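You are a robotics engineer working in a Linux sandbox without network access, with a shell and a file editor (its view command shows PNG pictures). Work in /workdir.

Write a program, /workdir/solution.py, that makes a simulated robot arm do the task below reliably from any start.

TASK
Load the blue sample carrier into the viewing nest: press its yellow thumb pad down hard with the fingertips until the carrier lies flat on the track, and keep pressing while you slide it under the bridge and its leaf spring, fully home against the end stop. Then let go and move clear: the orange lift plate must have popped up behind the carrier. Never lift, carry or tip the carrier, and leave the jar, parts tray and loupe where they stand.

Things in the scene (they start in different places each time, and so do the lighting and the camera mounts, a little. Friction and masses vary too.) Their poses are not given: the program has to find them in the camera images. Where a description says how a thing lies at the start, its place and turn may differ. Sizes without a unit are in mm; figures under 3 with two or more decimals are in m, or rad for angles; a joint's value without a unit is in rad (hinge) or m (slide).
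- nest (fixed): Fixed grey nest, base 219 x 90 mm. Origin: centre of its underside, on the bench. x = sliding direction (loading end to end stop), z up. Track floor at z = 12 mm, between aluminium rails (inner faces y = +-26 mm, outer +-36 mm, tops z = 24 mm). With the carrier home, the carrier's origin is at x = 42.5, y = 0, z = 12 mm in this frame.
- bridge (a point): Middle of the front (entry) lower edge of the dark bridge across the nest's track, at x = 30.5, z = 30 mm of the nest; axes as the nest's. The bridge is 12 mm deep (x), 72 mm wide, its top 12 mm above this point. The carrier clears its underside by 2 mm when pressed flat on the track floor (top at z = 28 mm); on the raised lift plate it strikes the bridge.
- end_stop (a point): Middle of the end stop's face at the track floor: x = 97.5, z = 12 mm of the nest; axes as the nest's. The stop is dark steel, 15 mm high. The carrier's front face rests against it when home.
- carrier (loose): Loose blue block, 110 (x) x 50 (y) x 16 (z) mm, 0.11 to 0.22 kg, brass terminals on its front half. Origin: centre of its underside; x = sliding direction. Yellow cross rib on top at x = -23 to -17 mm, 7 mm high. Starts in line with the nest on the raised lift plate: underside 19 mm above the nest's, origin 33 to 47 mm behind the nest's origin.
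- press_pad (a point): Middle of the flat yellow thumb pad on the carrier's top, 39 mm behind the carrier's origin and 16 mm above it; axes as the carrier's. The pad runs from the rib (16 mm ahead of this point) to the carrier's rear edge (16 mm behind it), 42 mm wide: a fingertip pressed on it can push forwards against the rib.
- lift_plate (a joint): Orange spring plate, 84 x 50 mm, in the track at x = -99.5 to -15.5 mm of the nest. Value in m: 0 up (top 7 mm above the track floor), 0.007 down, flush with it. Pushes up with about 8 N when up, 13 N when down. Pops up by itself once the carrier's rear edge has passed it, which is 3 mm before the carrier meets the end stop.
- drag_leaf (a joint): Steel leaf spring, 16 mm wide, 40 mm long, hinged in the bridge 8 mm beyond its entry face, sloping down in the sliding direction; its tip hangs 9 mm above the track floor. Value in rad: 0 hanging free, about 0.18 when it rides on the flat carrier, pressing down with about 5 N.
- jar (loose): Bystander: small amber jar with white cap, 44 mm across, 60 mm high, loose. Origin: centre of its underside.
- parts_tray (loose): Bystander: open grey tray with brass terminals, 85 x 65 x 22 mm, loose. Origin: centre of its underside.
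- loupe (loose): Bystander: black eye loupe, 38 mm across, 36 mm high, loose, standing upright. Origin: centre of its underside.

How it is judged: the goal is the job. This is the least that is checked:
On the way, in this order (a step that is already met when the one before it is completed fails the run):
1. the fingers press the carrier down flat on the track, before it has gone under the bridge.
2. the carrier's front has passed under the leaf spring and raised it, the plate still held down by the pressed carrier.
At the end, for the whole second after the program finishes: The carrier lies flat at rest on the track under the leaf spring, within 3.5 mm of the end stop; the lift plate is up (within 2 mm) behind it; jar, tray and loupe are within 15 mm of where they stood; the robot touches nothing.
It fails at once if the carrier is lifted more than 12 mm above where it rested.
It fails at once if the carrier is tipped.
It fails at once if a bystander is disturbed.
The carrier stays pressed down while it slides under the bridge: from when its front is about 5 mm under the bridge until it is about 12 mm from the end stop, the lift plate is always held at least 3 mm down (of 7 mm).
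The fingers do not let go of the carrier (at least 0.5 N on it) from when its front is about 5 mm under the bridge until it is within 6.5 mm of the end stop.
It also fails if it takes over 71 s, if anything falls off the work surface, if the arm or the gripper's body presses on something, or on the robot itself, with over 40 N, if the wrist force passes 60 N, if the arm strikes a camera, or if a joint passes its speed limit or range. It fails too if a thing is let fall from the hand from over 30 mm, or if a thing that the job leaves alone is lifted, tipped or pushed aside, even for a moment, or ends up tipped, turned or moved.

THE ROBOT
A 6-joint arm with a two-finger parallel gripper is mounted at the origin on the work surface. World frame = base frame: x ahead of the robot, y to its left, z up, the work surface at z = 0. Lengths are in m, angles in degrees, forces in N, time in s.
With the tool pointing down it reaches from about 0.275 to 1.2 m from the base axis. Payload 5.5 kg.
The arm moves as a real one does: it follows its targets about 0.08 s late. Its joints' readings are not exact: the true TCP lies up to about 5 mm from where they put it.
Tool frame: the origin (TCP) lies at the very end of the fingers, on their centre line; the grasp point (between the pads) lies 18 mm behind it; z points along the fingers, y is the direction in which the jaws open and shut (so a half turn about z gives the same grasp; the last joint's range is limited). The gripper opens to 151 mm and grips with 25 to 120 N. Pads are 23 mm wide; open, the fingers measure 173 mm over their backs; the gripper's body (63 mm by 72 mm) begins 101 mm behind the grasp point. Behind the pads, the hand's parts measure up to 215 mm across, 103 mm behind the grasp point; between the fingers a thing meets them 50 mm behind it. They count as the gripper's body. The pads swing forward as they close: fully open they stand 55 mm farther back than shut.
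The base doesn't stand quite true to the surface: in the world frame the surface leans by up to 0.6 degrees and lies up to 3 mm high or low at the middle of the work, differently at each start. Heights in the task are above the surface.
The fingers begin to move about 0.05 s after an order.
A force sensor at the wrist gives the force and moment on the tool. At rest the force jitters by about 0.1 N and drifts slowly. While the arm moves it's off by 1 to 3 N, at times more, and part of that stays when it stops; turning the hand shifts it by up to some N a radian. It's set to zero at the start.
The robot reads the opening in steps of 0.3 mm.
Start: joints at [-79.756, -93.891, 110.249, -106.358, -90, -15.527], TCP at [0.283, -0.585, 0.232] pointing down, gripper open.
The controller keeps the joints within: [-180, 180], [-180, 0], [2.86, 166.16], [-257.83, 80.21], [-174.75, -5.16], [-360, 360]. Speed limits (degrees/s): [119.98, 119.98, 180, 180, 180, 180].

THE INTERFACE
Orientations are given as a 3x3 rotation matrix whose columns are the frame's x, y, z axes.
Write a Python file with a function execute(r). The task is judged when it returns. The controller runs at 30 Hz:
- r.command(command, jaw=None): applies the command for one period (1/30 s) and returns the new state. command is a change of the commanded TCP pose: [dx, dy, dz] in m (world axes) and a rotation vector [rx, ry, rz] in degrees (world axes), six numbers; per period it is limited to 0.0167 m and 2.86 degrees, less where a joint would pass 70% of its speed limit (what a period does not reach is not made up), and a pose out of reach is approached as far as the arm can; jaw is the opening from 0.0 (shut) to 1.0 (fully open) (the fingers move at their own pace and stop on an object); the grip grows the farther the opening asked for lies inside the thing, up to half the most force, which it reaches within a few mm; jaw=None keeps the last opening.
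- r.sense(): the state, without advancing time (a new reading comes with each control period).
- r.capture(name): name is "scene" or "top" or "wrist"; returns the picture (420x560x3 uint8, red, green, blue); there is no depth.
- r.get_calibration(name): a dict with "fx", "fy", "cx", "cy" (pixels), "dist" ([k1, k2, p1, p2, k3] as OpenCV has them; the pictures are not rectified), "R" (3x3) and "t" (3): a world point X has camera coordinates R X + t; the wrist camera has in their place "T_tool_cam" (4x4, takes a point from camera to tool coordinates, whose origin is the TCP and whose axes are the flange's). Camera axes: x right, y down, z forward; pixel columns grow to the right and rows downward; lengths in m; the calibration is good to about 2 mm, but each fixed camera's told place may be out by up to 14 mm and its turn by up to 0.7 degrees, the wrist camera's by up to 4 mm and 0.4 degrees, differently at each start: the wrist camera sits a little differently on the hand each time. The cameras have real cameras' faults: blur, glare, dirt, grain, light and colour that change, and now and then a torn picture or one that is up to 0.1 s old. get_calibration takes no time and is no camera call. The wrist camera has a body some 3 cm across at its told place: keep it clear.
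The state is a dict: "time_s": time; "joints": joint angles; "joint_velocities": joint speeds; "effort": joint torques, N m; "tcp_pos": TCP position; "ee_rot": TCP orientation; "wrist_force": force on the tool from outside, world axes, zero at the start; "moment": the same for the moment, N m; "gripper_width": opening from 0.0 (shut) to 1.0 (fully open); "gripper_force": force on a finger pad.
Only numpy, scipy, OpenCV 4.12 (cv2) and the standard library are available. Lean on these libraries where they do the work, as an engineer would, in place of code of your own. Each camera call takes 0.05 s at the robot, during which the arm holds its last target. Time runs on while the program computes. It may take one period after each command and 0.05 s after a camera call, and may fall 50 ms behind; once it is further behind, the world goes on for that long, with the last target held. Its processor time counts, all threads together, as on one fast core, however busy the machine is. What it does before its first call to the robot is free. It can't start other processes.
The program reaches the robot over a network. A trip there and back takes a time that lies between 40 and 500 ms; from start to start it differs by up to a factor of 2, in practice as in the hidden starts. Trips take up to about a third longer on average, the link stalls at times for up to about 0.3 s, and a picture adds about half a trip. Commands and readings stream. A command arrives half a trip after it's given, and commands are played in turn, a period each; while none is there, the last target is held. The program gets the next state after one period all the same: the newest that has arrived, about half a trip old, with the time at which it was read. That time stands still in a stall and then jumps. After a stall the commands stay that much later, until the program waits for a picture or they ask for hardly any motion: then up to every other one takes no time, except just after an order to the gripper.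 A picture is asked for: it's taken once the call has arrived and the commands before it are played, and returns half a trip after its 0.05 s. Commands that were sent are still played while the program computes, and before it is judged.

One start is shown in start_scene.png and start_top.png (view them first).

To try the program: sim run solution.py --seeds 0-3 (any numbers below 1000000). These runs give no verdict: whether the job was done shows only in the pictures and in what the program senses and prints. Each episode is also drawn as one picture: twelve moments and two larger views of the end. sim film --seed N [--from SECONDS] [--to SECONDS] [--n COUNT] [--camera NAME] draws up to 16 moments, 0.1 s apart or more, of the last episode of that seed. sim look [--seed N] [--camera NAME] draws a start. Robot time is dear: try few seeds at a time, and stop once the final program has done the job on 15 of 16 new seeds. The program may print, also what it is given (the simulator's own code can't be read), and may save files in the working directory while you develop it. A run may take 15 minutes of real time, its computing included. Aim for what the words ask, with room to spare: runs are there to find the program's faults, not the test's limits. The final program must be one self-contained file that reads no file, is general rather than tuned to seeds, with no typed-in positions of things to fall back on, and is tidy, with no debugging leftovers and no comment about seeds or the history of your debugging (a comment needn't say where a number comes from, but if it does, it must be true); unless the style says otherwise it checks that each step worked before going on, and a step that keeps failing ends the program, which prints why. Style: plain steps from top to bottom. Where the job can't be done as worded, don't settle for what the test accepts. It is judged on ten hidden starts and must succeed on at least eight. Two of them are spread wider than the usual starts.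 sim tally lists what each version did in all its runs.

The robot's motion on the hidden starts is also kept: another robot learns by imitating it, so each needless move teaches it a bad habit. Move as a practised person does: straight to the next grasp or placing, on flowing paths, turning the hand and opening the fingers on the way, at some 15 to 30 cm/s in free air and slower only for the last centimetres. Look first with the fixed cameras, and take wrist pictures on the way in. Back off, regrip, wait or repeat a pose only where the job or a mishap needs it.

View /workdir/start_scene.png

View /workdir/start_top.png

```bash
cd /workdir; ls -la; sim --help; sim run --help; sim look --help; sim film --help; python3 -V; nproc
```

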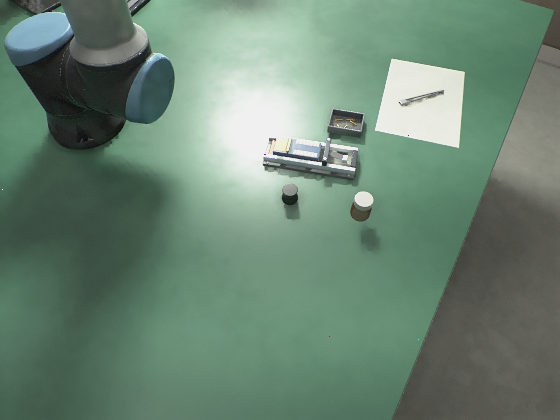

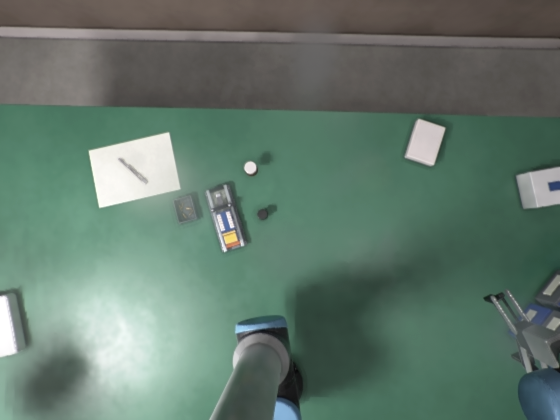

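```text
total 460
drwxr-xr-x  3 agent agent   4096 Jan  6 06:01 .
drwxr-xr-x 23 root  root    4096 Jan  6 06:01 ..
drwxr-xr-x  2 agent agent   4096 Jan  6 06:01 pics
-rw-r--r--  1 agent agent 255237 Jan  1  1970 start_scene.png
-rw-r--r--  1 agent agent 196741 Jan  1  1970 start_top.png
usage: sim [-h] {run,look,film,tally} ...

positional arguments:
  {run,look,film,tally}

options:
  -h, --help            show this help message and exit
usage: sim run [-h] [--seeds SEEDS] [--film] program

positional arguments:
  program

options:
  -h, --help     show this help message and exit
  --seeds SEEDS
  --film
usage: sim look [-h] [--seed SEED] [--camera CAMERA]

options:
  -h, --help       show this help message and exit
  --seed SEED
  --camera CAMERA
usage: sim film [-h] [--seed SEED] [--from START] [--to STOP] [--n N]
                [--camera CAMERA]

options:
  -h, --help       show this help message and exit
  --seed SEED
  --from START
  --to STOP
  --n N
  --camera CAMERA
Python 3.13.15
4
```

```bash
cd /workdir; for s in 0 1 2 3 4 5; do sim look --seed $s --camera top;  sim look --seed $s --camera scene; done; sim look --seed 0 --camera wrist; ls pics
```

```text
picture: /workdir/pics/look_1.png
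picture: /workdir/pics/look_2.png
picture: /workdir/pics/look_3.png
picture: /workdir/pics/look_4.png
picture: /workdir/pics/look_5.png
picture: /workdir/pics/look_6.png
picture: /workdir/pics/look_7.png
picture: /workdir/pics/look_8.png
picture: /workdir/pics/look_9.png
picture: /workdir/pics/look_10.png
picture: /workdir/pics/look_11.png
picture: /workdir/pics/look_12.png
picture: /workdir/pics/look_13.png
look_1.png
look_10.png
look_11.png
look_12.png
look_13.png
look_2.png
look_3.png
look_4.png
look_5.png
look_6.png
look_7.png
look_8.png
look_9.png
```

```bash
cd /workdir; python3 -c "
import cv2,numpy as np
I=[cv2.imread(f'pics/look_{i}.png') for i in range(1,14)]
print([i.shape for i in I])
cv2.imwrite('m1.png',np.vstack([np.hstack(I[0:12:2][:3]),np.hstack(I[0:12:2][3:])]))
cv2.imwrite('m2.png',np.vstack([np.hstack(I[1:12:2][:3]),np.hstack(I[1:12:2][3:])]))
"
```

View /workdir/m1.png

View /workdir/m2.png

View /workdir/pics/look_13.png

```text
[(420, 560, 3), (420, 560, 3), (420, 560, 3), (420, 560, 3), (420, 560, 3), (420, 560, 3), (420, 560, 3), (420, 560, 3), (420, 560, 3), (420, 560, 3), (420, 560, 3), (420, 560, 3), (420, 560, 3)]
```

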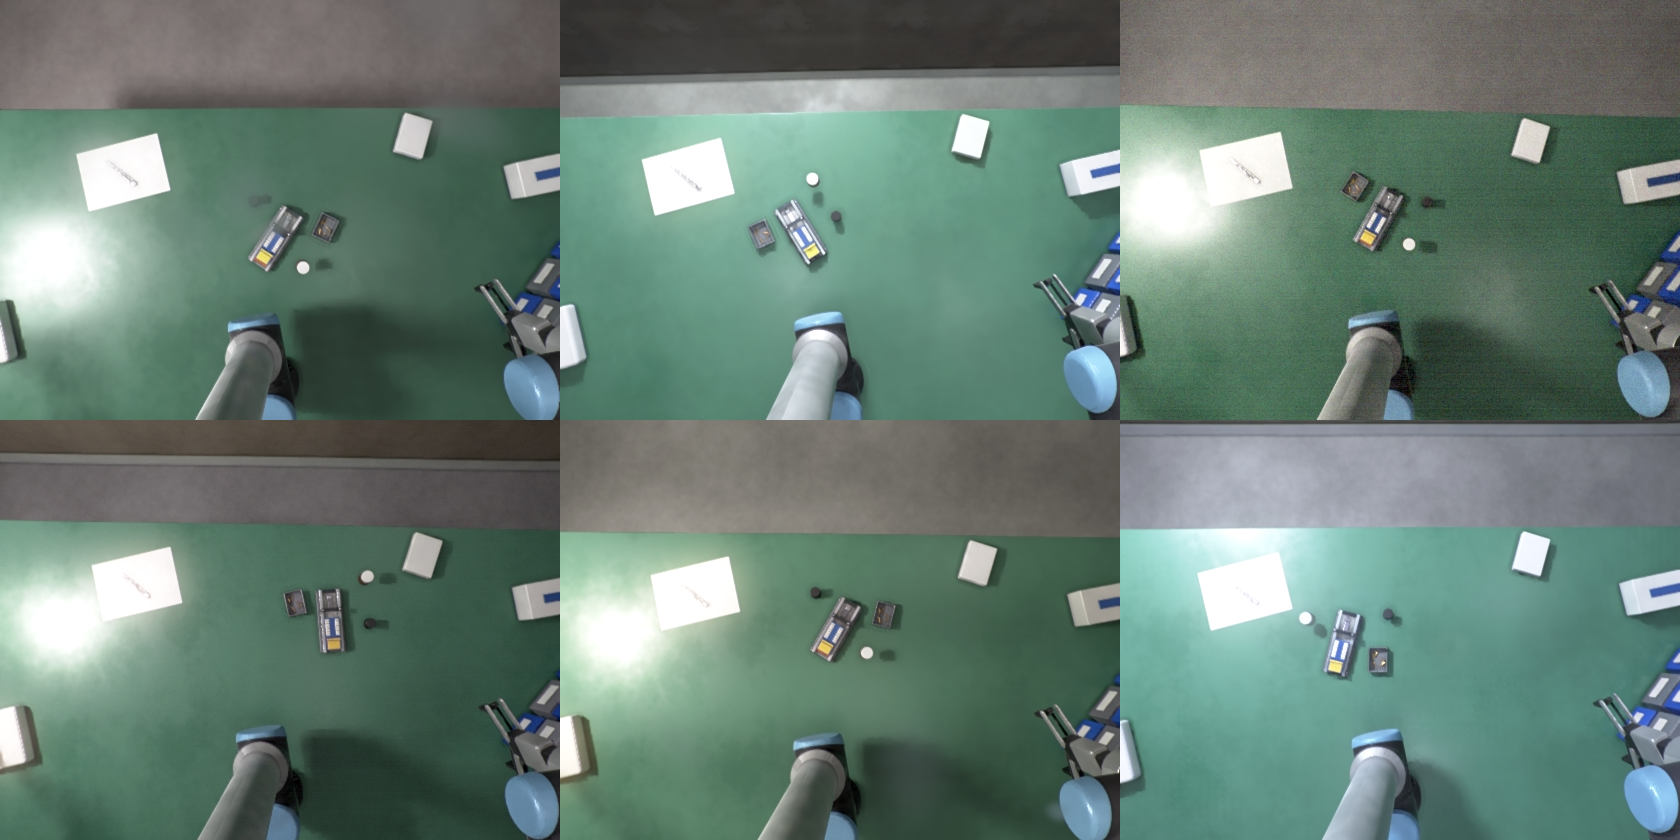

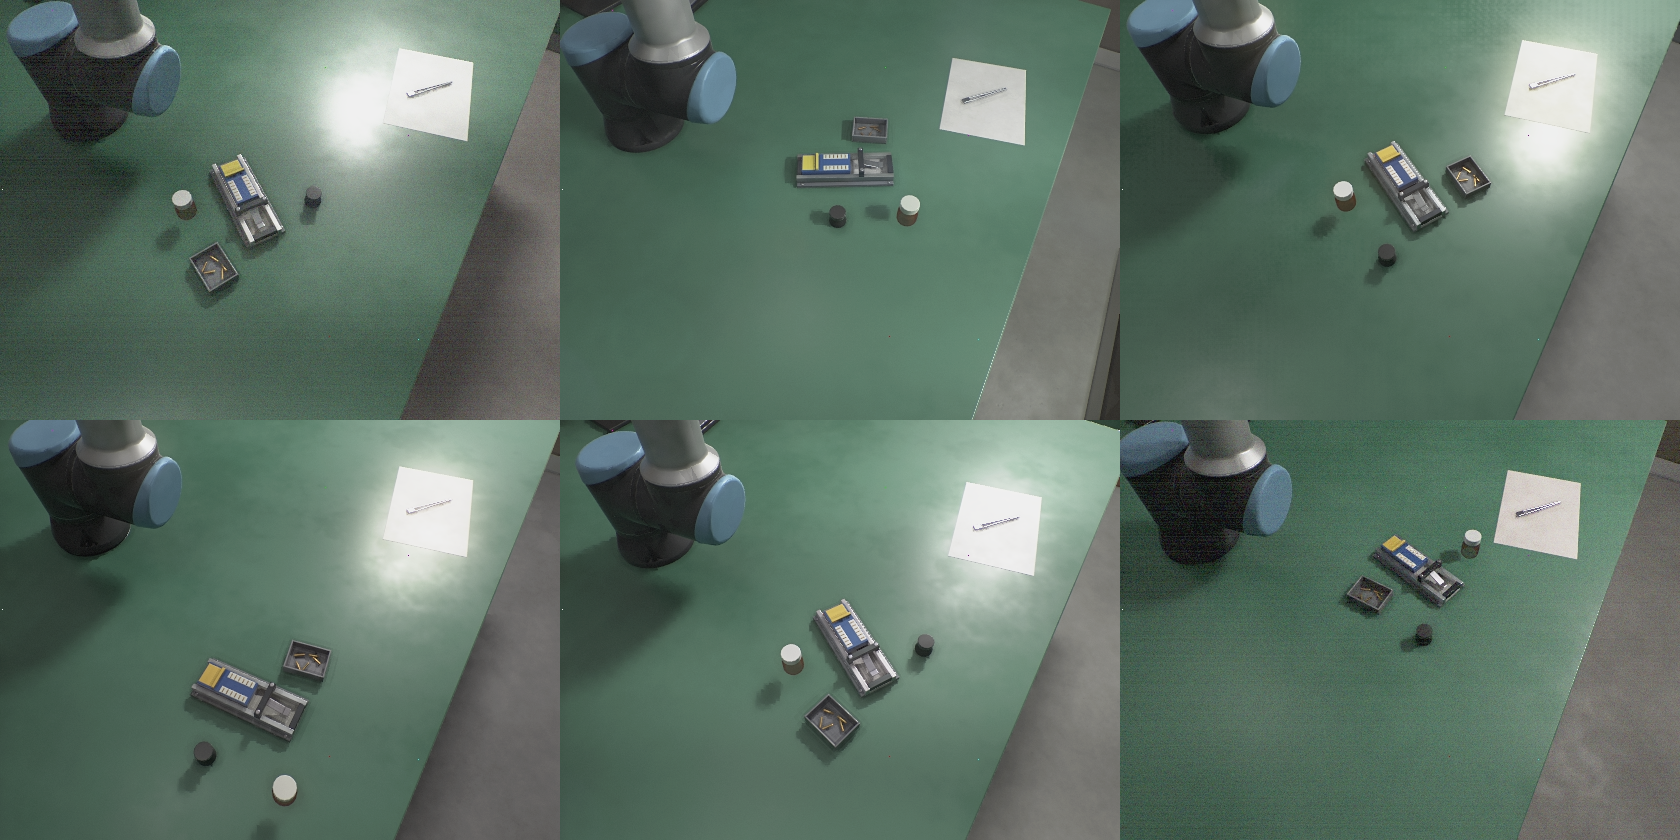

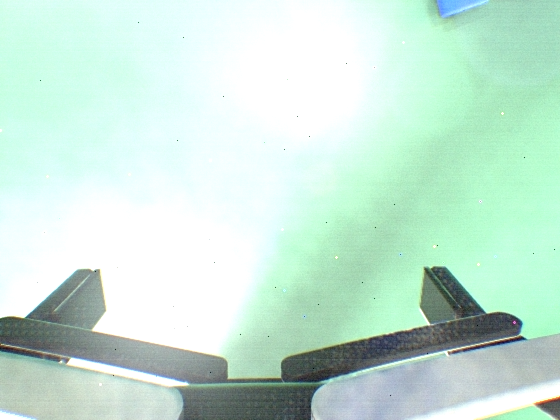

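```bash
cd /workdir; mkdir -p data; cat > probe0.py <<'E'
import numpy as np, cv2, pickle, time
def execute(r):
    np.set_printoptions(precision=4,suppress=True)
    s=r.sense(); print(s)
    d={}
    for n in ('top','scene','wrist'):
        c=r.get_calibration(n); print(n,c)
        d[n]=(c,r.capture(n)); print(r.sense()['time_s'])
    for i in range(45):
        s=r.command([0]*6,jaw=0.0)
        if i%3==0: print(s['time_s'],s['gripper_width'],s['tcp_pos'],s['gripper_force'],s['wrist_force'])
    d['closed']=r.capture('wrist')
    pickle.dump(d,open('data/p0.pkl','wb'))
    cv2.imwrite('data/closed.png',d['closed'][...,::-1])
E
sim run probe0.py --seeds 1; ls data pics
```

```text
seed 1: ran (3.95 s)
  peaks (forces smoothed over 0.04 s; joint_speed as a share of its limit): {'wrist_N': 0.25, 'joint_speed': 0.0}
  printed:
    {'time_s': 0.0, 'joints': array([ -79.7557,  -93.8905,  110.2486, -106.3582,  -90.0001,  -15.5271]), 'joint_velocities': array([-0.0116,  0.029 , -0.1113,  0.0074,  0.1167,  0.0641]), 'effort': array([  0.3147, -40.4379, -47.2728,  -4.5492,   0.0419,   0.0036]), 'tcp_pos': array([ 0.2826, -0.5854,  0.232 ]), 'ee_rot': array([[ 0.4348, -0.9005, -0.    ],
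           [-0.9005, -0.4348, -0.    ],
           [ 0.    ,  0.    , -1.    ]]), 'wrist_force': array([0., 0., 0.]), 'moment': array([0.0054, 0.0036, 0.002 ]), 'gripper_force': 0.0, 'gripper_width': 0.9995888594164458}
    top {'fx': 342.83375, 'fy': 342.37875, 'cx': 279.4825, 'cy': 208.345, 'dist': array([-0.0513,  0.063 , -0.0003,  0.0013, -0.0217]), 'R': array([[-0.0199, -0.9998, -0.0067],
           [-0.9976,  0.0203, -0.0656],
           [ 0.0658,  0.0054, -0.9978]]), 't': array([0.0041, 0.581 , 1.174 ])}
    0.2
    scene {'fx': 403.42750000000007, 'fy': 403.2991666666667, 'cx': 281.775, 'cy': 209.22583333333333, 'dist': array([ 0.0076, -0.0499, -0.0001, -0.0005,  0.0331]), 'R': array([[ 0.8719,  0.4896,  0.0008],
           [ 0.4076, -0.7249, -0.5553],
           [-0.2713,  0.4845, -0.8316]]), 't': array([-0.5009, -0.2196,  1.0251])}
    0.4667
    wrist {'fx': 388.41249999999997, 'fy': 388.41249999999997, 'cx': 283.1575, 'cy': 218.01375, 'dist': array([0.1572, 0.    , 0.    , 0.    , 0.    ]), 'T_tool_cam': array([[-0.0004, -0.9344, -0.3562,  0.0967],
           [ 1.    , -0.0006,  0.0005,  0.0109],
           [-0.0007, -0.3562,  0.9344, -0.224 ],
           [ 0.    ,  0.    ,  0.    ,  1.    ]])}
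    0.775
    0.8083 0.9995888594164458 [ 0.2826 -0.5854  0.232 ] 0.0 [0.044  0.0134 0.0689]
    0.9083 0.9995888594164458 [ 0.2826 -0.5854  0.232 ] 0.0 [ 0.067   0.0789 -0.1456]
    0.9917 0.9995888594164458 [ 0.2826 -0.5854  0.232 ] 0.0 [-0.023  -0.043  -0.2622]
    1.1083 0.920583554376658 [ 0.2826 -0.5854  0.232 ] 0.0 [-0.1706  0.1112  0.0464]
    1.2083 0.8244031830238727 [ 0.2826 -0.5854  0.232 ] 0.0 [ 0.0616 -0.046  -0.1814]
    1.3083 0.705895225464191 [ 0.2826 -0.5854  0.232 ] 0.0 [ 0.0963 -0.0172  0.0733]
    1.4083 0.5719297082228118 [ 0.2826 -0.5854  0.232 ] 0.0 [ 0.0118 -0.041  -0.3689]
    1.4667 0.5066644562334218 [ 0.2826 -0.5854  0.232 ] 0.0 [ 0.0871  0.0232 -0.2297]
    1.6083 0.3572413793103449 [ 0.2826 -0.5854  0.232 ] 0.0 [-0.0534 -0.1303 -0.2478]
    1.7083 0.2507559681697613 [ 0.2826 -0.5854  0.232 ] 0.0 [ 0.0332 -0.0356 -0.1885]
    1.8083 0.14427055702917774 [ 0.2826 -0.5854  0.232 ] 0.0 [ 0.0312  0.0381 -0.0615]
    1.9083 0.039502652519893905 [ 0.2826 -0.5854  0.232 ] 0.0 [ 0.1135 -0.0627  0.0508]
    2.0083 0.0 [ 0.2826 -0.5854  0.232 ] 0.0 [ 0.1607 -0.139  -0.2429]
    2.1083 0.0 [ 0.2826 -0.5854  0.232 ] 0.0 [-0.0436  0.165  -0.1301]
    2.2083 0.0 [ 0.2826 -0.5854  0.232 ] 0.0 [ 0.0472 -0.115   0.0322]
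seed 1 drawn, picture: /workdir/pics/film_1_1.png
1 run
data:
closed.png
p0.pkl

pics:
film_1_1.png
look_1.png
look_10.png
look_11.png
look_12.png
look_13.png
look_2.png
look_3.png
look_4.png
look_5.png
look_6.png
look_7.png
look_8.png
look_9.png
```

View /workdir/pics/film_1_1.png

View /workdir/data/closed.png

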